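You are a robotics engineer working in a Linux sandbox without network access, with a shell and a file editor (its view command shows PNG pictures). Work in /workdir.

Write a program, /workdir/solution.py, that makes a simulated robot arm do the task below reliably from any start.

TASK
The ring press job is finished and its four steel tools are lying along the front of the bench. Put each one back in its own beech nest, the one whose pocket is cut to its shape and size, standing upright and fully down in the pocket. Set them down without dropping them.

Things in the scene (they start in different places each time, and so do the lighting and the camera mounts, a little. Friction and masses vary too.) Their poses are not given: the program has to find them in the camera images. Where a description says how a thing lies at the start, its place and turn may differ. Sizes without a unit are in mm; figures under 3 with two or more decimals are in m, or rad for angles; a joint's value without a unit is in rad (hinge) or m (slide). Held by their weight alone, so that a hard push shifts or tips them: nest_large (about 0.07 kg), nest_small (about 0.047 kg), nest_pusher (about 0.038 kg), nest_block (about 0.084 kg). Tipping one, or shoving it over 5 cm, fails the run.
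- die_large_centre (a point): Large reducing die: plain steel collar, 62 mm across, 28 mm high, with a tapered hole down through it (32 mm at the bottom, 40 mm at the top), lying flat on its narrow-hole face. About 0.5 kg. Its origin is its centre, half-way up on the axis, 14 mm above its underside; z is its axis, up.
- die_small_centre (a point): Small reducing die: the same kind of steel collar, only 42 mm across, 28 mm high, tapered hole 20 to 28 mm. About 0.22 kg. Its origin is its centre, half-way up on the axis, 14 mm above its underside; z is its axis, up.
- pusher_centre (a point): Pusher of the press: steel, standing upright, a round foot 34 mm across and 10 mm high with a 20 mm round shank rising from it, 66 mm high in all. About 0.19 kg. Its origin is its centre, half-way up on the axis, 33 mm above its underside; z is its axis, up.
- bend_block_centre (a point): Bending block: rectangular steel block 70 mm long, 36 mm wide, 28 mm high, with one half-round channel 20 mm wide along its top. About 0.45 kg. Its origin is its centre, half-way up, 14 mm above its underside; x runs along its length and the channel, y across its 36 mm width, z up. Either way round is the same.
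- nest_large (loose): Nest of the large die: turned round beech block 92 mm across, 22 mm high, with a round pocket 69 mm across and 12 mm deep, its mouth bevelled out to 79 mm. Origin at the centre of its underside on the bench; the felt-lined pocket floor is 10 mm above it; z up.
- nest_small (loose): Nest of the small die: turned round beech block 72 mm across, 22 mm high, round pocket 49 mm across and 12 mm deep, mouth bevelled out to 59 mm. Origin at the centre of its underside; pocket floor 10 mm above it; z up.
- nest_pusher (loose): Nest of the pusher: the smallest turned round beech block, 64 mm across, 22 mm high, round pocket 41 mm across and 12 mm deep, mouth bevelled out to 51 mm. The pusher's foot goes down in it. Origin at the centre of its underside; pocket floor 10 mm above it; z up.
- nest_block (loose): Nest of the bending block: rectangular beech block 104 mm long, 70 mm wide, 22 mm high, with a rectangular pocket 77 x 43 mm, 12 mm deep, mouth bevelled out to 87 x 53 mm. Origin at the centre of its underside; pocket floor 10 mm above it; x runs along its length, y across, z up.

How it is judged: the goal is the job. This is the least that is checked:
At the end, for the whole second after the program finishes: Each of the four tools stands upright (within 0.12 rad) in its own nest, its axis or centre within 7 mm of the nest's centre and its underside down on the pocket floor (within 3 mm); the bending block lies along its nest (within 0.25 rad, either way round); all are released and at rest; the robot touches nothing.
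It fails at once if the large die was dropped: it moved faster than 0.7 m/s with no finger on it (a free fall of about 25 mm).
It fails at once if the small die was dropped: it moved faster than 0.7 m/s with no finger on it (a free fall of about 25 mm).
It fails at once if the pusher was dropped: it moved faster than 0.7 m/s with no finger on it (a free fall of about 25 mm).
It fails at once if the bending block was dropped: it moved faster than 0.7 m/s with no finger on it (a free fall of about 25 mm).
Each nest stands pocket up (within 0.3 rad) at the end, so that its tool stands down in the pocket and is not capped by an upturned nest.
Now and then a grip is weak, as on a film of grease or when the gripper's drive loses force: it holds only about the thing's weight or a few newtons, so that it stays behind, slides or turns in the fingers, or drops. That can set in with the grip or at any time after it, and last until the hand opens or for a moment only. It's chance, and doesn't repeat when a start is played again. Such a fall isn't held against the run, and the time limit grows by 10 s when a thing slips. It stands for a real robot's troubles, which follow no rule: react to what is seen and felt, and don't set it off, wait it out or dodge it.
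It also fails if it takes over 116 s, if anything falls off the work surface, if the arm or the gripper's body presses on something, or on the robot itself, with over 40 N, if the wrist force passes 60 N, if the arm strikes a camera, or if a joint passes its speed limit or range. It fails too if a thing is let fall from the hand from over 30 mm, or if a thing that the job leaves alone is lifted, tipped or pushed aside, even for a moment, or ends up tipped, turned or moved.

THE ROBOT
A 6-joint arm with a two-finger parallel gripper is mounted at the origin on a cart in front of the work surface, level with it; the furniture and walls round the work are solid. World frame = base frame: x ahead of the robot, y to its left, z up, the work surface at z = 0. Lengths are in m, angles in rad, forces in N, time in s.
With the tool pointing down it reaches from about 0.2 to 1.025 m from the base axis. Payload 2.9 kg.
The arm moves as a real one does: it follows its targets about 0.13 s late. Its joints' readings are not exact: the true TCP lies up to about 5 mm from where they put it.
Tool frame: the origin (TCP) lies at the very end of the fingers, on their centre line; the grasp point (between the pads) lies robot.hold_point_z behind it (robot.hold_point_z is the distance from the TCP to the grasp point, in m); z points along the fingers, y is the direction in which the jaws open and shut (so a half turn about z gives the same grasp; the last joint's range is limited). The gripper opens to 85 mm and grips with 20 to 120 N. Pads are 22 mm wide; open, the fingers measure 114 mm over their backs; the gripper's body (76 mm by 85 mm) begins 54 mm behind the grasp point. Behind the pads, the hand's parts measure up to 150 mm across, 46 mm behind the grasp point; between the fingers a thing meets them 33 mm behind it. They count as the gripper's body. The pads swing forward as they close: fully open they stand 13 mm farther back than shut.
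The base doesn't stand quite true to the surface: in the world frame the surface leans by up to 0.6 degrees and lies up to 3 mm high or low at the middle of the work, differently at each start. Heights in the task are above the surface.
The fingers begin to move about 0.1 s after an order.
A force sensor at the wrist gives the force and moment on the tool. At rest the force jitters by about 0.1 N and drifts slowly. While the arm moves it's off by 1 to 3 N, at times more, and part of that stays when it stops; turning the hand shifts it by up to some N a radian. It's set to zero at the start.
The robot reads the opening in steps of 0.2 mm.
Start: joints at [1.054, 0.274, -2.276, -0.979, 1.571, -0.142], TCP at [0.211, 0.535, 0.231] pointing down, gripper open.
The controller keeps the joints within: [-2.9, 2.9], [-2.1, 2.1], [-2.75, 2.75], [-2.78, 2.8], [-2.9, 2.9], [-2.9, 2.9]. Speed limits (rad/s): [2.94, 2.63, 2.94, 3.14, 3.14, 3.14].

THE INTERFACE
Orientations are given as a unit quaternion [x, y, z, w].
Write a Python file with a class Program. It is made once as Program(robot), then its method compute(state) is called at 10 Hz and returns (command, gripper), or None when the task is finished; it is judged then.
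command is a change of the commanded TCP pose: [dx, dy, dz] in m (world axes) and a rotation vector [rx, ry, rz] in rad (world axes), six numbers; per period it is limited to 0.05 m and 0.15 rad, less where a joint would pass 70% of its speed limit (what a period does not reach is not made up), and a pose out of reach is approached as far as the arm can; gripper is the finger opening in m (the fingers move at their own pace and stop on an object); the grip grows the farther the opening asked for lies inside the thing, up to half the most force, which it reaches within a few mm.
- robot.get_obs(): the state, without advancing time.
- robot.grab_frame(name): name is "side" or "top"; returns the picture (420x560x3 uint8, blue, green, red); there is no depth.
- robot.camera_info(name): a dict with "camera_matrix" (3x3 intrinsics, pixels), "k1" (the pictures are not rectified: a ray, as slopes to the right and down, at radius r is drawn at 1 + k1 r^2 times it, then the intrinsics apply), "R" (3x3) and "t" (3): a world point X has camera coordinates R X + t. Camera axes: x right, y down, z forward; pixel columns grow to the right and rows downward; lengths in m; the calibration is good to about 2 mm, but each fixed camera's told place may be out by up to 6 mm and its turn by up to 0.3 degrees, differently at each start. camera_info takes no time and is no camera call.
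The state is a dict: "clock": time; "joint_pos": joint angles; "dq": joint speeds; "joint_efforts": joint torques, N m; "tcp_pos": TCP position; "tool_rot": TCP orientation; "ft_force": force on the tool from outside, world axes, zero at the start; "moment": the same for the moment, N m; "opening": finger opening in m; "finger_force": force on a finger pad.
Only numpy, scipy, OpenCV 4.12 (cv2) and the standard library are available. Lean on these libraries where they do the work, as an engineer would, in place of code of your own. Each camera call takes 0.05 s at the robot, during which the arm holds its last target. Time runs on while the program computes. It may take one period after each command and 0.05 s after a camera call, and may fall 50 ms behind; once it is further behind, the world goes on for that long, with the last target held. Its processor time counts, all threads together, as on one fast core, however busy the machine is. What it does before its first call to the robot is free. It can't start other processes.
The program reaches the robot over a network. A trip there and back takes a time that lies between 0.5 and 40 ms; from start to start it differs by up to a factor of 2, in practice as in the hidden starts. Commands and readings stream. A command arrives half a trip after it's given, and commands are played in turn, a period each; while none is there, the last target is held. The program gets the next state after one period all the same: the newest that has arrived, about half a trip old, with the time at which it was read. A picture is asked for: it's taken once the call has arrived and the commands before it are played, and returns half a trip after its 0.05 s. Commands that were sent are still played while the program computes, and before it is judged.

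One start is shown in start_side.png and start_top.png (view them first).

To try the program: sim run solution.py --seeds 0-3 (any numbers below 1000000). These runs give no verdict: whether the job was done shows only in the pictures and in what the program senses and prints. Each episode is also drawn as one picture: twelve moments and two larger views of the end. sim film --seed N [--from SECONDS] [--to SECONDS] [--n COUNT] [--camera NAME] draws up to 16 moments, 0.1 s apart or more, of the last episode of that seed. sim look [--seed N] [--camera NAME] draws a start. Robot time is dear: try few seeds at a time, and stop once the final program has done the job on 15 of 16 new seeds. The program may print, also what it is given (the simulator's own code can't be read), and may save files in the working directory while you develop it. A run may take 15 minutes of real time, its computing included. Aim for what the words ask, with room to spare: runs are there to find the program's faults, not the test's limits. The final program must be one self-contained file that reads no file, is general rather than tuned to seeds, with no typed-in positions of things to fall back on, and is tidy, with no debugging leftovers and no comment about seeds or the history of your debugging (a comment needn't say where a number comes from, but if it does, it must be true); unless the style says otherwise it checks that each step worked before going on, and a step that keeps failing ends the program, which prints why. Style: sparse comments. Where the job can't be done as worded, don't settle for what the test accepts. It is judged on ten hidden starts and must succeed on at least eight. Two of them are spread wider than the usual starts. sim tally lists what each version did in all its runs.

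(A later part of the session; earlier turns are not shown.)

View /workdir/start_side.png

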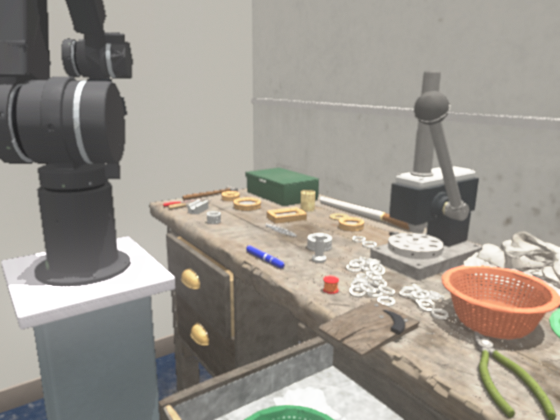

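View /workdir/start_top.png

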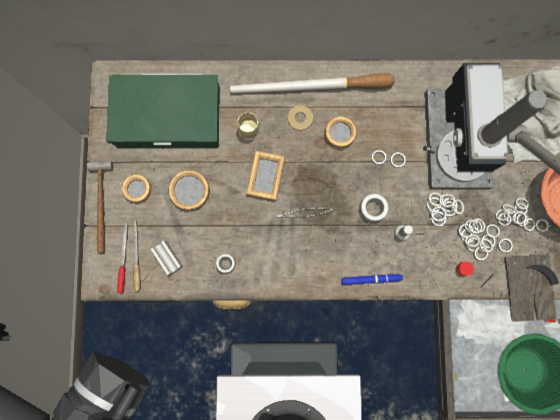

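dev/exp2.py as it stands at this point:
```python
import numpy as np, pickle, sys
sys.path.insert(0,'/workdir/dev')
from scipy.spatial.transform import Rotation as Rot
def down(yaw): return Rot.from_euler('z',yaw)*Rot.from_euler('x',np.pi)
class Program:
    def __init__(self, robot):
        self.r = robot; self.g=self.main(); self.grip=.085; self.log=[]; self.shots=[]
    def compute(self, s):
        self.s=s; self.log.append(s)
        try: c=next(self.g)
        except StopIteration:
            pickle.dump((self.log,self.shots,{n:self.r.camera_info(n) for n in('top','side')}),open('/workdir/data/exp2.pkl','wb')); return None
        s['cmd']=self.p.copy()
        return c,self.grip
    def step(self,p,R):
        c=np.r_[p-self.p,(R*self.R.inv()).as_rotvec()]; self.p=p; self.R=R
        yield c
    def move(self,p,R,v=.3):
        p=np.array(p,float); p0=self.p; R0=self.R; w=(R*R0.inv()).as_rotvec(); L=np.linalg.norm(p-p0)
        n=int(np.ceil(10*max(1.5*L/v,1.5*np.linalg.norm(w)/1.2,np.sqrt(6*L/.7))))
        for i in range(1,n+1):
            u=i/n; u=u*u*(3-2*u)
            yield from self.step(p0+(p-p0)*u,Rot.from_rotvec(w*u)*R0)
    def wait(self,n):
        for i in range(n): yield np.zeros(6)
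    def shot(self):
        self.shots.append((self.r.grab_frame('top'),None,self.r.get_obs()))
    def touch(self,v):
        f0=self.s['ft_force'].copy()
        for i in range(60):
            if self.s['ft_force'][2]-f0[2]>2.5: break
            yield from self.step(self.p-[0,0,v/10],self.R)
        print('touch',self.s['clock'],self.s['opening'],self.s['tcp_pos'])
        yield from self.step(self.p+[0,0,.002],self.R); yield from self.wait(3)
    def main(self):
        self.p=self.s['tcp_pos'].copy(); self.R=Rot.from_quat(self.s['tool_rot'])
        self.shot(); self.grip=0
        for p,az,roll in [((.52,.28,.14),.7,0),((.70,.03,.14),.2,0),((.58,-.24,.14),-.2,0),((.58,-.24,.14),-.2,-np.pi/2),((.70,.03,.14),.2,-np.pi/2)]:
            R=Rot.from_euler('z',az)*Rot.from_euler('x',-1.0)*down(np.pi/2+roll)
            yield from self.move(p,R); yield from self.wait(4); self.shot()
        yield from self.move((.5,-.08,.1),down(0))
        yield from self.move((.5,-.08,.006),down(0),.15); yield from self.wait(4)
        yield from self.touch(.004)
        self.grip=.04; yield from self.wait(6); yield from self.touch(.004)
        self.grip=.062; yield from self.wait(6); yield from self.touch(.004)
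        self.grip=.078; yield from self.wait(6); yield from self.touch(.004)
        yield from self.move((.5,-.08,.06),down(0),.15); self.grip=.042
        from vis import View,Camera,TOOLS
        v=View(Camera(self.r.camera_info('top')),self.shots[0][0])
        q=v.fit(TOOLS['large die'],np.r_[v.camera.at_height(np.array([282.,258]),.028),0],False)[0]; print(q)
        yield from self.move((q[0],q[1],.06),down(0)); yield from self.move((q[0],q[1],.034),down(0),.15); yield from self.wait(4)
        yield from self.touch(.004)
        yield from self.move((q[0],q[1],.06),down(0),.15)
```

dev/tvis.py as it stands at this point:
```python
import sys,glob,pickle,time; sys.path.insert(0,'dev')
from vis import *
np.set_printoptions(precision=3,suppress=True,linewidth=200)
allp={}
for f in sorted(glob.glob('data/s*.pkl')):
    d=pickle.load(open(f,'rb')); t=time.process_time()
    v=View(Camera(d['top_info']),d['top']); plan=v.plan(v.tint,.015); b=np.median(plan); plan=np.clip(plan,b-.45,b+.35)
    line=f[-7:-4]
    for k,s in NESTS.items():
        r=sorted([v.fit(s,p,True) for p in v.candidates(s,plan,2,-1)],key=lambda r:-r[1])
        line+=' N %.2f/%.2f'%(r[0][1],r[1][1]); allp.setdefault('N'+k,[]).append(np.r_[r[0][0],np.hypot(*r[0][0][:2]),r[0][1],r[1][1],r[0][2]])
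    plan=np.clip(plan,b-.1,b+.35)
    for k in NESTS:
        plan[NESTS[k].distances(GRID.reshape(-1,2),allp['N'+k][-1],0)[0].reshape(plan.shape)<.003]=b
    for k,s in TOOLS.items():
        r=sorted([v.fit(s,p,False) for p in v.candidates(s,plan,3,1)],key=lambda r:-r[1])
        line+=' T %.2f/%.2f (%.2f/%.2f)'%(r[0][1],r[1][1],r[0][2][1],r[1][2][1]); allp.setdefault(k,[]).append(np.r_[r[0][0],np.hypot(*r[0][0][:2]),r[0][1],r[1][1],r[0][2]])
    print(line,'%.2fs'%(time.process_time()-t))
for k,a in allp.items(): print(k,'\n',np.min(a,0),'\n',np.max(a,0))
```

```bash
cd /workdir; cat > solution.py <<'EOF'
"""Puts the four ring press tools back in their nests.

The top camera finds tools and nests. It is first calibrated against the arm by showing it
the finger pads; heights come from touching each tool's top and each pocket's floor.
"""
from itertools import permutations

import cv2
import numpy as np
from scipy import ndimage
from scipy.optimize import least_squares
from scipy.spatial.transform import Rotation
from scipy.special import expit

MM = 1e-3
PERIOD = 0.1
UP = np.array([0.0, 0.0, 1.0])

CELL = 2 * MM
GRID = np.stack(np.meshgrid(np.arange(0.24, 0.86, CELL), np.arange(-0.52, 0.54, CELL), indexing="ij"), -1)
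BLUR = 0.9 * MM
GOOD_FIT = 0.66

FLOOR, RIM = 10 * MM, 22 * MM
PAD_LENGTH, PAD_WIDTH, PAD_DEPTH, FINGER_DEPTH = 37.5 * MM, 22 * MM, 7.5 * MM, 14.5 * MM
SHOULDER, UPPER_ARM, FOREARM, WRIST_LINK, SIDE_OFFSET, HAND = 0.3215, 0.458, 0.3667, 0.2407, 0.0815, 0.2269
ELBOW_LIMIT = 2.74

TRAVEL_HEIGHT = 0.105
FREE_SPEED, CARRY_SPEED, FEEL_SPEED = 0.5, 0.25, 0.006
CONTACT_FORCE = 2.5
ATTEMPTS = 4
# Hand positions, with the wrist link's bearing, from which the camera sees the pads.
SHOW_POSES = [((0.52, 0.28, 0.14), 0.7), ((0.70, 0.03, 0.14), 0.2), ((0.58, -0.24, 0.14), -0.2)]


class Failure(Exception):
    """The job cannot go on."""


class Setback(Exception):
    """A step went wrong; a fresh look and another try may mend it."""


class Shape:
    """A stack of round or rectangular sections: (height, half sizes, half sizes of the hole) in mm."""

    def __init__(self, boxy, layers):
        self.boxy = boxy
        self.z = np.array([layer[0] for layer in layers]) * MM
        self.outer, self.hole = (np.array([np.broadcast_to(layer[k], 2) for layer in layers]) * MM for k in (1, 2))
        self.height = self.z[-1]
        self.width = 2 * self.outer[-1, 1]
        self.radius = np.hypot(*self.outer[0]) if boxy else self.outer[0, 0]

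    def distances(self, xy, pose):
        """Signed distances from points (layer, point, 2) to each layer's outline and hole."""
        x, y = xy[..., 0] - pose[0], xy[..., 1] - pose[1]
        if not self.boxy:
            r = np.hypot(x, y)
            return r - self.outer[:, :1], r - self.hole[:, :1]
        c, s = np.cos(pose[2]), np.sin(pose[2])
        u, v = np.abs(c * x + s * y), np.abs(c * y - s * x)
        return [np.maximum(u - half[:, :1], v - half[:, 1:]) for half in (self.outer, self.hole)]

    def gap(self, xy, pose):
        return self.distances(xy.reshape(-1, 2), pose)[0][0].reshape(xy.shape[:-1])


NO_HOLE = -50


def die_shape(radius, hole_low, hole_top):
    return Shape(False, [(z, radius, hole_low + (hole_top - hole_low) * z / 28) for z in range(0, 29, 7)])


def nest_shape(outer, pocket):
    return Shape(np.ndim(outer) > 0, [(0, outer, pocket), (10, outer, pocket), (17, outer, pocket),
                                      (22, outer, np.add(pocket, 5))])


TOOLS = {
    "large die": die_shape(31, 16, 20),
    "small die": die_shape(21, 10, 14),
    "pusher": Shape(False, [(0, 17, NO_HOLE), (10, 17, NO_HOLE)] + [(z, 10, NO_HOLE) for z in range(26, 67, 8)]),
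    "bending block": Shape(True, [(z, (35, 18), (99, channel))
                                  for z, channel in ((0, NO_HOLE), (9, NO_HOLE), (18, NO_HOLE), (21, 7), (28, 10))]),
}
NESTS = {
    "large die": nest_shape(46, 34.5),
    "small die": nest_shape(36, 24.5),
    "pusher": nest_shape(32, 20.5),
    "bending block": nest_shape((52, 35), (38.5, 21.5)),
}
# How much of each tool's top is between the pads; the fingertips stay above the nest's rim.
GRIP_DEPTH = {"large die": 12 * MM, "small die": 12 * MM, "pusher": 20 * MM, "bending block": 12 * MM}


class Camera:
    def __init__(self, info):
        matrix = np.array(info["camera_matrix"])
        self.focal, self.centre, self.k1 = np.diag(matrix)[:2], matrix[:2, 2], info["k1"]
        self.R = np.array(info["R"])
        self.origin = -self.R.T @ info["t"]

    def project(self, points):
        c = (points - self.origin) @ self.R.T
        s = c[..., :2] / c[..., 2:]
        return s * (1 + self.k1 * (s * s).sum(-1, keepdims=True)) * self.focal + self.centre

    def at_height(self, pixels, z):
        s = (pixels - self.centre) / self.focal
        s = s / (1 + self.k1 * (s * s).sum(-1, keepdims=True))
        ray = np.concatenate([s, np.ones_like(s[..., :1])], -1) @ self.R
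        return self.origin[:2] + ray[..., :2] / ray[..., 2:] * (np.asarray(z)[..., None] - self.origin[2])

    def calibrate(self, points, pixels):
        """Shifts and turns the camera to fit the sightings; returns the worst miss in pixels."""
        R, origin = self.R, self.origin

        def misses(change):
            self.R, self.origin = R @ Rotation.from_rotvec(change[:3] * 0.004).as_matrix(), origin + change[3:] * 4 * MM
            return (self.project(np.array(points)) - pixels).ravel()

        fit = least_squares(lambda change: np.r_[misses(change) / 0.25, change], np.zeros(6))
        return np.abs(misses(fit.x)).max()


class View:
    """One picture. Its tint, the log of blue over red, tells steel, beech and bench apart even in shadow."""

    def __init__(self, camera, image):
        self.camera = camera
        self.grey = image.mean(2, dtype=np.float32)
        log = np.log(image.astype(np.float32) + 8)
        self.tint, self.light = log[..., 0] - log[..., 2], log.mean(2)

    def plan(self, channel, z):
        pixels = self.camera.project(np.dstack([GRID, np.full(GRID.shape[:2], z)])).astype(np.float32)
        return cv2.remap(channel, pixels, None, cv2.INTER_LINEAR, borderMode=cv2.BORDER_REPLICATE)

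    def window(self, centre, reach):
        low = np.maximum(np.round(centre).astype(int) - reach, 0)
        high = np.minimum(np.round(centre).astype(int) + reach + 1, self.tint.shape[::-1])
        return np.mgrid[low[0]:high[0], low[1]:high[1]].reshape(2, -1).T

    def find_pads(self, background, tcp, rot):
        """Sights the two bright stripes that the sides of the shut pads make: (point, pixel) or None."""
        side, across, along = rot.as_matrix().T
        point = tcp + np.sign(side[2]) * side * PAD_WIDTH / 2 - along * PAD_LENGTH / 2
        guess = self.camera.project(point)
        to_face = np.linalg.inv(self.camera.project(point + MM * np.array([along, across])) - guess) * MM

        def face(offsets):
            a, b = (offsets @ to_face).T
            b = np.abs(b)
            before_tip, edge = expit((PAD_LENGTH / 2 - a) / BLUR), 0.7 * BLUR
            pads = before_tip * expit((a + PAD_LENGTH / 2) / BLUR) * expit((PAD_DEPTH - b) / edge)
            used = (np.abs(a) < PAD_LENGTH / 2 + 6 * MM) & (b < np.where(a < 8 * MM, 11 * MM, 6 * MM))
            return a / PAD_LENGTH, pads, pads * expit((b - 1.5 * MM) / edge), 1 - before_tip, used

        n, reach = 14, 12
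        _, _, stripes, beyond, used = face(np.mgrid[-n:n + 1, -n:n + 1].reshape(2, -1).T[:, ::-1])
        template, mask = (np.float32(m).reshape(2 * n + 1, -1) for m in (stripes, used & (beyond < 0.5)))
        start = np.round(guess)
        patch = cv2.getRectSubPix(self.light, (2 * (n + reach) + 1,) * 2, tuple(start))
        match = np.nan_to_num(cv2.matchTemplate(patch, template, cv2.TM_CCOEFF_NORMED, mask=mask), posinf=0)
        start += np.subtract(cv2.minMaxLoc(match)[3], reach)

        px = self.window(start, n)
        px = px[face(px - start)[-1]]
        seen, behind = self.grey[px[:, 1], px[:, 0]], background.grey[px[:, 1], px[:, 0]]

        def misfit(pixel):
            a, pads, stripes, beyond, _ = face(px - pixel)
            basis = np.c_[1 - beyond, pads, stripes, stripes * a, beyond, beyond * behind]
            return basis @ np.linalg.lstsq(basis, seen, rcond=None)[0] - seen

        fit = least_squares(lambda shift: misfit(start + shift), np.zeros(2), max_nfev=12)
        self.pad_score = 1 - fit.fun.var() / seen.var()
        return (point, start + fit.x) if 1 - fit.fun.var() / seen.var() > GOOD_FIT else None

    @staticmethod
    def candidates(shape, plan, count):
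        n = int(shape.radius / CELL) + 4
        xy = np.mgrid[-n:n + 1, -n:n + 1].reshape(2, -1).T * CELL
        yaws = np.arange(0, np.pi, np.pi / 12) if shape.boxy else [0.0]
        matches = []
        for yaw in yaws:
            outer, hole = shape.distances(xy, (0, 0, yaw))
            template = np.float32(expit(-np.maximum(outer[0], -hole[0]) / MM)).reshape(2 * n + 1, -1)
            matches.append(cv2.matchTemplate(plan, template, cv2.TM_CCOEFF_NORMED))
        best = np.max(matches, 0)
        for _ in range(count):
            i, j = np.unravel_index(best.argmax(), best.shape)
            yield np.r_[GRID[i + n, j + n], yaws[np.argmax([match[i, j] for match in matches])]]
            cv2.circle(best, (int(j), int(i)), n, -1, -1)

    def fit(self, shape, pose, is_nest, bench_tint):
        for margin in (8 * MM, 5 * MM):
            px = self.window(self.camera.project(np.r_[pose[:2], shape.height / 2]), int(shape.radius / CELL) + 10)
            xy = self.camera.at_height(px, shape.z[:, None])
            tint = self.tint[px[:, 1], px[:, 0]]
            near = (shape.distances(xy, pose)[0].min(0) < margin) & (tint < bench_tint + 0.42)
            if near.sum() < 50:
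                return 0, pose
            xy, tint = xy[:, near], tint[near]

            def solve(p):
                outer, hole = shape.distances(xy, p)
                body = expit(-np.maximum(outer, -hole).min(0) / BLUR)
                basis = [np.ones_like(body), body]
                if is_nest:
                    basis.append(expit(-hole.max(0) / BLUR))
                A = np.transpose(basis)
                c = np.linalg.lstsq(A, tint, rcond=None)[0]
                return A @ c - tint, c
            free = 3 if shape.boxy else 2
            p = least_squares(lambda p: solve(p)[0], pose[:free], x_scale=[MM, MM, .03][:free], loss="soft_l1", f_scale=.04, max_nfev=10, xtol=1e-4).x
            pose = np.r_[p, 0][:3]
        res, c = solve(pose)
        return (1 - res.var() / tint.var()) * ((c[1] < 0) == is_nest), pose


class Scene:
    """Where the tools, the nests and the clutter are. Poses are (x, y, yaw) for a bench at z = 0."""

    def __init__(self, view):
        self.nests, self.tools, self.gap_maps = {}, {}, {}
        plan = view.plan(view.tint, 15 * MM)
        bench = np.median(plan[40:-40, 60:-60])
        for name, shape in NESTS.items():
            score, pose = max((view.fit(shape, p, True, bench) for p in view.candidates(shape, -np.clip(plan, bench - 0.45, bench + 0.35), 2)), key=lambda f: f[0])
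            if score < GOOD_FIT:
                raise Failure(f"the nest of the {name} is not in sight")
            self.nests[name] = pose
        steel = np.where((plan > bench + 0.42) | self.covered(NESTS, self.nests, 3 * MM), bench, np.maximum(plan, bench - 0.1))
        for name, shape in TOOLS.items():
            score, pose = max((view.fit(shape, p, False, bench) for p in view.candidates(shape, steel, 3)), key=lambda f: f[0])
            if score > GOOD_FIT:
                self.tools[name] = pose
        self.map_clutter(view, plan, bench)

    @staticmethod
    def covered(shapes, poses, margin):
        mask = np.zeros(GRID.shape[:2], bool)
        for name, pose in poses.items():
            i, j = np.maximum(((pose[:2] - GRID[0, 0]) / CELL).astype(int) - 45, 0)
            mask[i:i + 90, j:j + 90] |= shapes[name].gap(GRID[i:i + 90, j:j + 90], pose) < margin
        return mask

    def map_clutter(self, view, tint, bench_tint):
        """Whatever else does not look like bench is clutter, taken to be 1.5 times as high as it is wide."""
        wood = np.float32(np.abs(tint - bench_tint) < 0.07)

        def above_wood(channel):
            return channel - cv2.blur(channel * wood, (61, 61)) / (cv2.blur(wood, (61, 61)) + 1e-6)

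        odd = (np.abs(above_wood(tint)) > 0.085) | (above_wood(view.plan(view.light, 15 * MM)) > 0.3)
        edge = np.argmax(ndimage.minimum_filter1d(np.mean(~odd[:, 60:-60], 1), 20, origin=-10) > 0.6)
        self.front = GRID[edge, 0, 0]
        odd[:edge + 3] = False
        odd &= ~self.covered(NESTS, self.nests, 6 * MM) & ~self.covered(TOOLS, self.tools, 9 * MM)
        odd = cv2.morphologyEx(np.uint8(odd), cv2.MORPH_CLOSE, np.ones((3, 3), np.uint8))
        count, labels, stats, _ = cv2.connectedComponentsWithStats(odd)
        half_width = np.zeros(count)
        np.maximum.at(half_width, labels, cv2.distanceTransform(odd, cv2.DIST_L2, 3) * CELL)
        self.clutter = (np.minimum(3 * half_width, 80 * MM) * (stats[:, cv2.CC_STAT_AREA] > 25))[labels]

    def gap(self, xy, z, name, home):
        """Distance from points to anything higher than z but the named tool, with the tools in home put away."""
        level = int(z / (5 * MM))
        if level not in self.gap_maps:
            free = np.uint8(self.clutter <= level * 5 * MM)
            self.gap_maps[level] = np.minimum(cv2.distanceTransform(free, cv2.DIST_L2, 5), 500) * CELL
        cells = np.moveaxis((xy - GRID[0, 0]) / CELL, -1, 0)
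        gaps = [ndimage.map_coordinates(self.gap_maps[level], cells, order=1, mode="nearest")]
        for other, tool in TOOLS.items():
            if RIM > z:
                gaps.append(NESTS[other].gap(xy, self.nests[other]))
            if other != name and tool.height + FLOOR * (other in home) > z:
                gaps.append(tool.gap(xy, (self.nests if other in home else self.tools)[other]))
        return np.min(gaps, 0)

    def fit_hand(self, name, pose, base, home):
        """Ways to hold a tool at a pose: their yaws, and the least room that the fingers and the knuckles have."""
        tool = TOOLS[name]
        yaws = np.array([pose[2]]) if tool.boxy else np.arange(0, np.pi, np.pi / 24)
        tips = base + tool.height - GRIP_DEPTH[name]
        back = tool.width / 2 + FINGER_DEPTH
        rooms = []
        for rise, half_x, ys in ((-3 * MM, PAD_WIDTH / 2, (back - FINGER_DEPTH / 2, back)),
                                 (32 * MM, 20 * MM, (back - FINGER_DEPTH, back, (back + 75 * MM) / 2)),
                                 (48 * MM, 20 * MM, (30 * MM, 45 * MM, 60 * MM, 75 * MM))):
            outline = np.array([complex(x, sign * y) for x in (-half_x, 0, half_x) for y in ys for sign in (-1, 1)])
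            turned = np.exp(1j * yaws)[:, None] * outline
            rooms.append(self.gap(np.dstack([turned.real, turned.imag]) + pose[:2], tips + rise, name, home).min(1))
        rooms = np.array(rooms)
        crowding = (np.maximum(1 - rooms / (25 * MM), 0) ** 2).sum(0)
        return yaws, crowding, rooms[0]

    def order(self, home, start):
        """The order of the remaining tools that leaves the hand most room, and then the shortest way."""
        crowding = {}

        def cost(names):
            total, done, here = 0.0, frozenset(home), start
            for name in names:
                if (name, done) not in crowding:
                    crowding[name, done] = (self.fit_hand(name, self.tools[name], 0, done)[1].min()
                                            + self.fit_hand(name, self.nests[name], FLOOR, done)[1].min())
                total += 3 * crowding[name, done] + np.linalg.norm(self.tools[name][:2] - here)
                done, here = done | {name}, self.nests[name][:2]
            return total

        return min(permutations([name for name in TOOLS if name not in home]), key=cost)

    def route(self, name, home):
        """A low way to the nest, over bare bench where it can be: its bow, and the height to be cleared."""
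        tool, start, end = TOOLS[name], self.tools[name][:2], self.nests[name][:2]
        sway = np.arange(-0.12, 0.121, 0.03)
        bows = np.array([(a, b) for a in sway for b in sway])
        ways = np.array([curve(start, end, bow, np.linspace(0, 1, 40)) for bow in bows])
        tips = tool.height - GRIP_DEPTH[name]
        heights = np.full(len(ways), 80 * MM)
        for z in np.array([70, 60, 50, 40, 30, 22.5]) * MM:
            clear = np.all([self.gap(ways, z + rise, name, home).min(1) > reach for rise, reach in (
                (0, tool.radius + 6 * MM), (tips, tool.width / 2 + 24 * MM), (tips + 50 * MM, 75 * MM))], 0)
            heights[clear] = z
        steps = np.linalg.norm(np.diff(ways, axis=1), axis=2)
        exposed = self.gap(ways, 0, name, home) < tool.radius + 10 * MM
        awkward = (np.linalg.norm(ways, axis=2) < 0.45) | (ways[..., 0] < self.front + 0.06)
        best = np.argmin(15 * heights + (steps * (1 + 3 * exposed + 6 * awkward)[:, 1:]).sum(1))
        return bows[best], heights[best]


class Bench:
    """The bench's height as the arm reads it: a plane that is learnt from touches."""

    NOISE = 0.6 * MM

    def __init__(self):
        self.plane, self.cov = np.zeros(3), np.diag([3 * MM, 0.007, 0.007]) ** 2

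    @staticmethod
    def terms(xy):
        return np.r_[1, xy[:2] - GRID.mean((0, 1))]

    def height(self, xy):
        return self.terms(xy) @ self.plane

    def doubt(self, xy):
        terms = self.terms(xy)
        return np.sqrt(terms @ self.cov @ terms + self.NOISE ** 2)

    def learn(self, xy, z):
        terms = self.terms(xy)
        gain = self.cov @ terms / self.doubt(xy) ** 2
        self.plane = self.plane + gain * (z - self.height(xy))
        self.cov = self.cov - np.outer(gain, terms @ self.cov)


def curve(start, end, bow, u):
    """Points at the fractions u of a cubic curve whose two handles are pulled sideways by bow."""
    span, u = end - start, np.asarray(u)[..., None]
    sideways = np.array([-span[1], span[0]]) / max(np.linalg.norm(span), 0.1)
    return start + span * u + sideways * 3 * u * (1 - u) * (bow[0] * (1 - u) + bow[1] * u)


def tip_setback(opening):
    """How far the fingertips stand behind the TCP; the pads swing on parallel links."""
    return np.sqrt(57.5 ** 2 - 5.5 ** 2) * MM - np.sqrt((57.5 * MM) ** 2 - (opening / 2 - 5.5 * MM) ** 2)


def pointing_down(yaw, pitch=0.0):
    return Rotation.from_euler("ZYX", [yaw, pitch, np.pi])


def arm_joints(pos, axis):
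    """The first four joint angles for TCP positions and finger directions."""
    wrist = pos - HAND * axis
    out = np.sqrt(wrist[..., 0] ** 2 + wrist[..., 1] ** 2 - SIDE_OFFSET ** 2)
    q1 = np.arctan2(wrist[..., 1], wrist[..., 0]) - np.arctan2(SIDE_OFFSET, out)
    slope = np.arctan2(axis[..., 0] * np.cos(q1) + axis[..., 1] * np.sin(q1), -axis[..., 2])
    r, z = out - WRIST_LINK * np.cos(slope), wrist[..., 2] - WRIST_LINK * np.sin(slope) - SHOULDER
    bend = np.arccos(np.clip((r * r + z * z - UPPER_ARM ** 2 - FOREARM ** 2) / (2 * UPPER_ARM * FOREARM), -1, 1))
    q2 = np.arctan2(r, z) - np.arctan2(FOREARM * np.sin(bend), UPPER_ARM + FOREARM * np.cos(bend))
    return np.stack([q1, q2, -bend, np.pi / 2 - slope - q2 - bend], -1)


def within_reach(pos, rot):
    """Leans the hand towards the base by as little as the elbow's range asks for."""
    q1, _, q3, _ = arm_joints(pos, rot.apply(UP))
    if -q3 <= ELBOW_LIMIT:
        return rot
    hinge, leans = np.array([-np.sin(q1), np.cos(q1), 0]), np.linspace(0.45, 0, 10)
    bends = -arm_joints(pos, (Rotation.from_rotvec(np.outer(leans, hinge)) * rot).apply(UP))[:, 2]
    return Rotation.from_rotvec(np.interp(ELBOW_LIMIT, bends, leans) * hinge) * rot


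class Program:
    def __init__(self, robot):
        self.robot = robot
        self.camera = Camera(robot.camera_info("top"))
        self.bench = Bench()
        self.home = set()
        self.held = None
        self.steps = self.work()

    def compute(self, state):
        self.state = state
        try:
            return next(self.steps), self.opening
        except StopIteration:
            return None

    def work(self):
        self.pos, self.rot = np.array(self.state["tcp_pos"]), Rotation.from_quat(self.state["tool_rot"])
        self.sent_rot, self.opening = self.rot, 0.0
        lookout = self.pos, self.rot
        self.yaw = self.rot.as_euler("ZYX")[0]
        tries = dict.fromkeys(TOOLS, 0)
        try:
            view = self.look()
            yield from self.calibrate(view)
            self.scene = Scene(view)
            while len(self.home) < len(TOOLS):
                try:
                    for name in self.scene.order(self.home, self.pos[:2]):
                        tries[name] += 1
                        if tries[name] > ATTEMPTS:
                            raise Failure(f"the {name} is not in its nest after {ATTEMPTS} tries")
                        yield from self.put_away(name)
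                except Setback as setback:
                    print(f"{self.state['clock']:.1f} s, {name}: {setback}")
                    yield from self.withdraw()
                yield from self.travel(*lookout)
                yield from self.settle()
                view = self.look()
                if len(self.home) < len(TOOLS):
                    self.scene = Scene(view)
            print("All four tools are in their nests.")
        except Failure as failure:
            print(f"Stopped: {failure}.")

    def look(self):
        return View(self.camera, self.robot.grab_frame("top"))

    def calibrate(self, background):
        sightings = []
        for pos, bearing in SHOW_POSES:
            rot = Rotation.from_euler("ZX", [bearing, -1.1]) * pointing_down(np.pi / 2)
            for shift in (0, 0.03, -0.03):
                yield from self.move(np.add(pos, (shift, shift, 0)), rot, FREE_SPEED)
                yield from self.settle()
                view, state = self.look(), self.robot.get_obs()
                sighting = view.find_pads(background, state["tcp_pos"], Rotation.from_quat(state["tool_rot"]))
                if sighting:
                    sightings.append(sighting)
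                    break
            else:
                raise Failure("the camera does not see the finger pads")
        miss = self.camera.calibrate(*zip(*sightings))
        print("calib miss", miss)
        if miss > 1.5:
            raise Failure("the sightings of the finger pads do not agree")
        self.yaw = bearing + np.pi / 2

    def locate(self, pose, shape):
        """The point on the bench under a thing, allowing for the bench's height along the line of sight."""
        z = self.bench.height(pose)
        pixel = self.camera.project(np.r_[pose[:2], shape.height / 2])
        return np.r_[self.camera.at_height(pixel, z + shape.height / 2), z]

    def choose_yaw(self, name, pose, base):
        """The roomiest yaw that is near the present one and in the last joint's range, and the fingers' room."""
        yaws, crowding, room = self.scene.fit_hand(name, pose, base, self.home)
        yaws = yaws + np.pi * np.arange(-2, 2)[:, None]
        from_radial = yaws - np.arctan2(pose[1], pose[0])
        cost = crowding + 0.04 * np.abs(yaws - self.yaw) + 10 * (np.abs(from_radial) > 2.3)
        if np.hypot(*pose[:2]) < 0.42:
            cost += 0.3 * np.abs(np.sin(from_radial))
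        turn, way = np.unravel_index(cost.argmin(), cost.shape)
        return yaws[turn, way], room[way]

    def put_away(self, name):
        tool, pose = TOOLS[name], self.scene.tools[name]
        yaw, room = self.choose_yaw(name, pose, 0)
        top = yield from self.feel_top(name, yaw)
        self.bench.learn(pose, top - tool.height)
        grasp = yield from self.pick_up(name, np.r_[self.locate(pose, tool)[:2], top - tool.height], room)
        yield from self.set_down(name, *grasp)
        self.home.add(name)
        yield from self.withdraw()

    def feel_top(self, name, yaw):
        """Lowers the fingertips onto a tool and returns the height of its top."""
        tool = TOOLS[name]
        spot = self.locate(self.scene.tools[name], tool)
        self.opening = 0.0 if tool.hole[-1, 1] < 0 else tool.width - 2 * PAD_DEPTH - 2 * MM
        yield from self.travel(np.r_[spot[:2], TRAVEL_HEIGHT], pointing_down(yaw))
        self.yaw = yaw
        span = 2 * MM + 3 * self.bench.doubt(spot)
        target = spot + UP * tool.height
        target[2] += self.pos[2] - self.lowest_tip(self.pos, within_reach(target, self.rot))
        yield from self.move(target + UP * span, self.rot, CARRY_SPEED)
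        if (yield from self.feel_down(target - UP * span)) is None:
            raise Setback("its top was not where it was seen")
        top = self.lowest_tip(self.state["tcp_pos"], Rotation.from_quat(self.state["tool_rot"]))
        print(name, "top", self.state["clock"], round((top - tool.height - spot[2]) / MM, 1), round(span / MM, 1))
        yield self.command(np.r_[self.pos[:2], self.state["tcp_pos"][2] + 5 * MM], self.rot)
        yield from self.wait(2)
        return top

    def lowest_tip(self, pos, rot):
        half_sizes = PAD_WIDTH / 2, self.opening / 2 + PAD_DEPTH
        return pos[2] + tip_setback(self.opening) - np.abs(rot.as_matrix()[2, :2]) @ half_sizes

    def pick_up(self, name, underside, room):
        """Grips a tool; returns its underside's place in the hand's frame and the hand's pitch."""
        tool = TOOLS[name]
        play = np.clip(room / 2, 3.5 * MM, 7 * MM)
        yield from self.set_opening(tool.width + 2 * play)
        target = underside + UP * (tool.height - GRIP_DEPTH[name] - tip_setback(tool.width))
        if room < 8 * MM:
            if (yield from self.feel_down(target)) is not None:
                raise Setback("a finger met something on the way down")
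        else:
            yield from self.move(target, self.rot, 0.05)
        yield from self.settle()
        print(name, "room", round(room / MM, 1), "err", np.round((self.state["tcp_pos"] - target) / MM, 1))
        yield from self.set_opening(tool.width + 1 * MM)
        self.opening = tool.width - 10 * MM
        yield from self.wait(4)
        if abs(self.state["opening"] - tool.width) > 3 * MM:
            raise Setback(f"the fingers shut to {self.state['opening'] / MM:.0f} mm")
        self.held = self.state["opening"]
        rot = Rotation.from_quat(self.state["tool_rot"])
        return rot.inv().apply(underside - self.state["tcp_pos"]) * (1, 0, 1), rot.as_euler("ZYX")[1]

    def set_down(self, name, in_hand, pitch):
        pose = self.scene.nests[name]
        floor = self.locate(pose, NESTS[name]) + UP * FLOOR
        bow, height = self.scene.route(name, self.home)
        yaw, _ = self.choose_yaw(name, pose, FLOOR)
        rot = pointing_down(yaw, pitch)
        target = floor - rot.apply(in_hand)
        doubt = self.bench.doubt(floor)
        lift = height + GRIP_DEPTH[name] + 2 * MM
        print(name, "route", bow, height, "yaw", self.yaw, yaw)
        yield from self.move(self.pos + UP * lift, pointing_down(self.yaw, pitch), 0.1)
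        yield from self.move(target + UP * (lift - FLOOR + doubt), rot, CARRY_SPEED, bow)
        self.yaw = yaw
        yield from self.move(target + UP * (GRIP_DEPTH[name] + 2 * MM + 2 * doubt), rot, 0.1)
        push = yield from self.feel_down(target - UP * (2 * MM + 3 * doubt))
        if push is None:
            raise Setback("the pocket's floor was not felt")
        high = self.state["tcp_pos"][2] - target[2]
        print(name, "floor", self.state["clock"], np.round((self.state["tcp_pos"] - target) / MM, 1), round(doubt / MM, 1), push)
        yield self.command(np.r_[self.pos[:2], self.state["tcp_pos"][2] + 1 * MM], self.rot)
        if high > 1.5 * MM + 2.5 * doubt:
            raise Setback(f"it stopped {high / MM:.0f} mm above the pocket's floor")
        self.bench.learn(floor, floor[2] - FLOOR + high)

    def withdraw(self):
        if self.held:
            opening, self.held = self.held + 10 * MM, None
            yield from self.set_opening(opening)
        yield from self.move(np.r_[self.pos[:2], TRAVEL_HEIGHT], self.rot, CARRY_SPEED)

    def command(self, pos, rot):
        if self.held and self.state["opening"] < self.held - 3 * MM:
            self.held = None
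            raise Setback("it slipped out of the fingers")
        sent_rot = within_reach(pos, rot)
        change = np.r_[pos - self.pos, (sent_rot * self.sent_rot.inv()).as_rotvec()]
        self.pos, self.rot, self.sent_rot = pos, rot, sent_rot
        return change

    def wait(self, periods):
        for _ in range(periods):
            yield self.command(self.pos, self.rot)

    def settle(self):
        yield from self.wait(2)
        for _ in range(10):
            if np.abs(self.state["dq"]).max() < 0.02:
                return
            yield from self.wait(1)

    def set_opening(self, opening):
        self.opening = opening
        for _ in range(12):
            yield from self.wait(1)
            if abs(self.state["opening"] - opening) < 2.5 * MM:
                return

    def travel(self, pos, rot):
        """Moves the empty hand, bowing out round the base."""
        start, span = self.pos[:2], pos[:2] - self.pos[:2]
        middle = start + span / 2
        bow = max(0.47 - np.linalg.norm(middle), 0) * 1.4 * np.sign(span[0] * middle[1] - span[1] * middle[0])
        yield from self.move(pos, rot, FREE_SPEED, (bow, bow))

    def move(self, pos, rot, speed, bow=(0, 0)):
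        """An eased move, timed for the hand's speed and the joints' speeds and accelerations."""
        start, start_rot = self.pos, self.rot
        turn = (rot * start_rot.inv()).as_rotvec()

        def poses(count):
            t = np.linspace(0, 1, count + 1)
            u = t * t * (3 - 2 * t)
            return (np.c_[curve(start[:2], pos[:2], bow, u), start[2] + (pos[2] - start[2]) * u],
                    Rotation.from_rotvec(np.outer(u, turn)) * start_rot)

        n = 12
        points, rots = poses(n)
        joints = arm_joints(points, np.array([within_reach(p, r).apply(UP) for p, r in zip(points, rots)]))
        duration = n * max(np.linalg.norm(np.diff(points, axis=0), axis=1).max() / speed,
                           np.abs(np.diff(joints, axis=0)).max() / 1.3,
                           np.sqrt(np.abs(np.diff(joints, 2, axis=0)).max() / 3.5),
                           1.5 * np.linalg.norm(turn) / n / 1.25)
        points, rots = poses(int(np.ceil(duration / PERIOD + 0.5)))
        for point, point_rot in zip(points[1:], rots[1:]):
            yield self.command(point, point_rot)

    def feel_down(self, target):
        """Creeps down over the target; returns the force that stops the hand, or None if nothing does."""
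        yield from self.wait(2)
        forces = [self.state["ft_force"]]
        while self.state["tcp_pos"][2] > target[2] and self.pos[2] > target[2] - 5 * MM:
            steer = 0.2 * (target - self.state["tcp_pos"])[:2]
            yield self.command(self.pos + np.r_[steer, -FEEL_SPEED * PERIOD], self.rot)
            push = self.state["ft_force"] - np.median(forces[-12:], 0)
            if push[2] > CONTACT_FORCE:
                return push
            forces.append(self.state["ft_force"])
        return None
EOF
cat > dev/tscene.py <<'EOF'
import sys,glob,pickle,time; sys.path.insert(0,'.')
from solution import *
np.set_printoptions(precision=3,suppress=True,linewidth=200)
log,shots,info=pickle.load(open('/workdir/data/exp2.pkl','rb'))
cam=Camera(info['top']); bg=View(cam,shots[0][0]); S=[]
for im,_,s in shots[1:4]:
    v=View(cam,im); r=v.find_pads(bg,s['tcp_pos'],Rotation.from_quat(s['tool_rot'])); print(v.pad_score,r[1]-cam.project(r[0])); S.append(r)
    print(arm_joints(s['tcp_pos'],Rotation.from_quat(s['tool_rot']).apply(UP))-s['joint_pos'][:4])
print(cam.calibrate(*zip(*S)))
ims=[]
def ij(p): return np.int32((np.array(p)[...,:2]-GRID[0,0])/CELL)[...,::-1]
for f in sorted(glob.glob('data/s*.pkl')):
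    d=pickle.load(open(f,'rb')); t=time.process_time()
    v=View(Camera(d['top_info']),d['top']); sc=Scene(v); t1=time.process_time()
    o=sc.order(set(),np.array([.58,-.24])); t2=time.process_time()
    im=np.dstack([v.plan(d['top'][...,k],.015) for k in range(3)])
    c=sc.clutter>0; im[c]=cv2.applyColorMap(np.uint8(sc.clutter/.08*255),cv2.COLORMAP_JET)[c]
    home=set(); line=f[-7:-4]+' %.2f %.2f front %.3f '%(t1-t,t2-t1,sc.front)
    for n in o:
        y,c,r=sc.fit_hand(n,sc.tools[n],0,home); k=c.argmin(); y2,c2,r2=sc.fit_hand(n,sc.nests[n],FLOOR,home); t=time.process_time()
        b,h=sc.route(n,home); home.add(n); t=time.process_time()-t
        line+=' | %s r%2.0f c%.2f %.2f h%2.0f'%(n[:5],r[k]*1e3,c[k],c2.min(),h*1e3)
        cv2.polylines(im,[np.ascontiguousarray(ij(curve(sc.tools[n][:2],sc.nests[n][:2],b,np.linspace(0,1,30))))],False,(0,255,0) if h<.035 else (255,0,255))
        for p,yy in((sc.tools[n],y[k]),(sc.nests[n],y2[c2.argmin()])):
            e=np.array([-np.sin(yy),np.cos(yy)])*(TOOLS[n].width/2+.0145); cv2.line(im,tuple(map(int,ij(p[:2]-e))),tuple(map(int,ij(p[:2]+e))),(0,0,0),2)
    print(line,'%.2f'%t); im=im[::-1,::-1][30:-30,40:-40].copy(); cv2.putText(im,f[-7:-4],(5,15),0,.5,(255,255,255)); ims.append(im)
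for b in (0,20): cv2.imwrite(f'pics/m{b}.png',np.vstack([np.hstack(ims[b+i:b+i+4]) for i in range(0,20,4)]))
EOF
OMP_NUM_THREADS=1 python3 dev/tscene.py
```

View /workdir/pics/m0.png

View /workdir/pics/m20.png

```text
0.9640473386450118 [-2.237 -2.801]
[ 0. -0. -0.  0.]
0.970400985225325 [-1.447 -3.019]
[ 0. -0. -0.  0.]
0.9700187044046774 [-0.831 -3.118]
[ 0. -0. -0.  0.]
0.1735238490942379
000 0.45 0.04 front 0.322  | small r29 c0.00 0.00 h22 | bendi r20 c0.04 0.00 h22 | large r61 c0.00 0.00 h22 | pushe r185 c0.00 0.00 h22 0.01
001 0.42 0.03 front 0.314  | pushe r91 c0.00 0.00 h22 | bendi r53 c0.00 0.35 h40 | small r47 c0.00 0.00 h22 | large r55 c0.00 0.00 h22 0.01
002 0.45 0.04 front 0.322  | bendi r35 c0.00 0.00 h22 | large r50 c0.00 0.00 h22 | small r40 c0.00 0.00 h30 | pushe r233 c0.00 0.00 h22 0.02
003 0.43 0.05 front 0.318  | large r40 c0.00 0.00 h22 | bendi r21 c0.26 0.00 h22 | pushe r220 c0.00 0.00 h22 | small r47 c0.00 0.00 h22 0.01
004 0.64 0.05 front 0.314  | bendi r32 c0.00 0.82 h22 | large r37 c0.00 0.00 h22 | small r42 c0.00 0.00 h22 | pushe r215 c0.00 0.00 h22 0.01
005 0.72 0.05 front 0.318  | pushe r58 c0.00 0.00 h22 | small r59 c0.00 0.00 h22 | large r28 c0.00 0.00 h22 | bendi r77 c0.00 0.42 h22 0.01
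006 0.68 0.05 front 0.318  | bendi r49 c0.00 0.17 h22 | small r43 c0.00 0.00 h22 | pushe r216 c0.00 0.00 h22 | large r67 c0.00 0.00 h22 0.01
007 0.64 0.06 front 0.320  | pushe r47 c0.00 0.00 h22 | small r35 c0.00 0.00 h22 | bendi r48 c0.00 0.00 h22 | large r35 c0.00 0.00 h22 0.01
008 0.73 0.05 front 0.316  | bendi r23 c0.01 0.00 h22 | pushe r161 c0.00 0.00 h22 | large r68 c0.00 0.00 h22 | small r38 c0.00 0.00 h22 0.01
009 0.53 0.05 front 0.324  | large r46 c0.00 0.00 h22 | pushe r211 c0.00 0.00 h22 | bendi r61 c0.00 0.00 h22 | small r42 c0.00 0.00 h22 0.01
010 0.69 0.06 front 0.318  | large r44 c0.00 0.00 h22 | pushe r27 c0.00 0.00 h22 | small r62 c0.00 0.00 h22 | bendi r22 c0.01 0.00 h22 0.01
011 0.73 0.03 front 0.310  | small r58 c0.00 0.00 h22 | pushe r227 c0.00 0.00 h22 | bendi r67 c0.00 0.00 h22 | large r27 c0.00 0.00 h22 0.01
012 0.67 0.05 front 0.318  | bendi r63 c0.00 0.00 h22 | small r15 c0.16 0.00 h22 | large r43 c0.00 0.00 h22 | pushe r234 c0.00 0.00 h30 0.02
013 0.73 0.05 front 0.322  | large r34 c0.00 0.00 h22 | pushe r242 c0.00 0.00 h22 | small r50 c0.00 0.00 h22 | bendi r45 c0.00 0.00 h22 0.01
014 0.69 0.05 front 0.316  | pushe r113 c0.00 0.00 h22 | bendi r35 c0.00 0.00 h22 | small r33 c0.00 0.00 h22 | large r28 c0.00 0.00 h40 0.01
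Traceback (most recent call last):
  File "/workdir/dev/tscene.py", line 15, in <module>
    o=sc.order(set(),np.array([.58,-.24])); t2=time.process_time()
  File "/workdir/solution.py", line 316, in order
    return min(permutations([name for name in TOOLS if name not in home]), key=cost)
  File "/workdir/solution.py", line 310, in cost
    crowding[name, done] = (self.fit_hand(name, self.tools[name], 0, done)[1].min()
                            ~~~~~~~~~~~~~^^^^^^^^^^^^^^^^^^^^^^^^^^^^^^^^^
  File "/workdir/solution.py", line 297, in fit_hand
    rooms.append(self.gap(np.dstack([turned.real, turned.imag]) + pose[:2], tips + rise, name, home).min(1))
                 ~~~~~~~~^^^^^^^^^^^^^^^^^^^^^^^^^^^^^^^^^^^^^^^^^^^^^^^^^^^^^^^^^^^^^^^^^^^^^^^^^^^
  File "/workdir/solution.py", line 282, in gap
    gaps.append(tool.gap(xy, (self.nests if other in home else self.tools)[other]))
                             ~~~~~~~~~~~~~~~~~~~~~~~~~~~~~~~~~~~~~~~~~~~~~^^^^^^^
KeyError: 'bending block'
```

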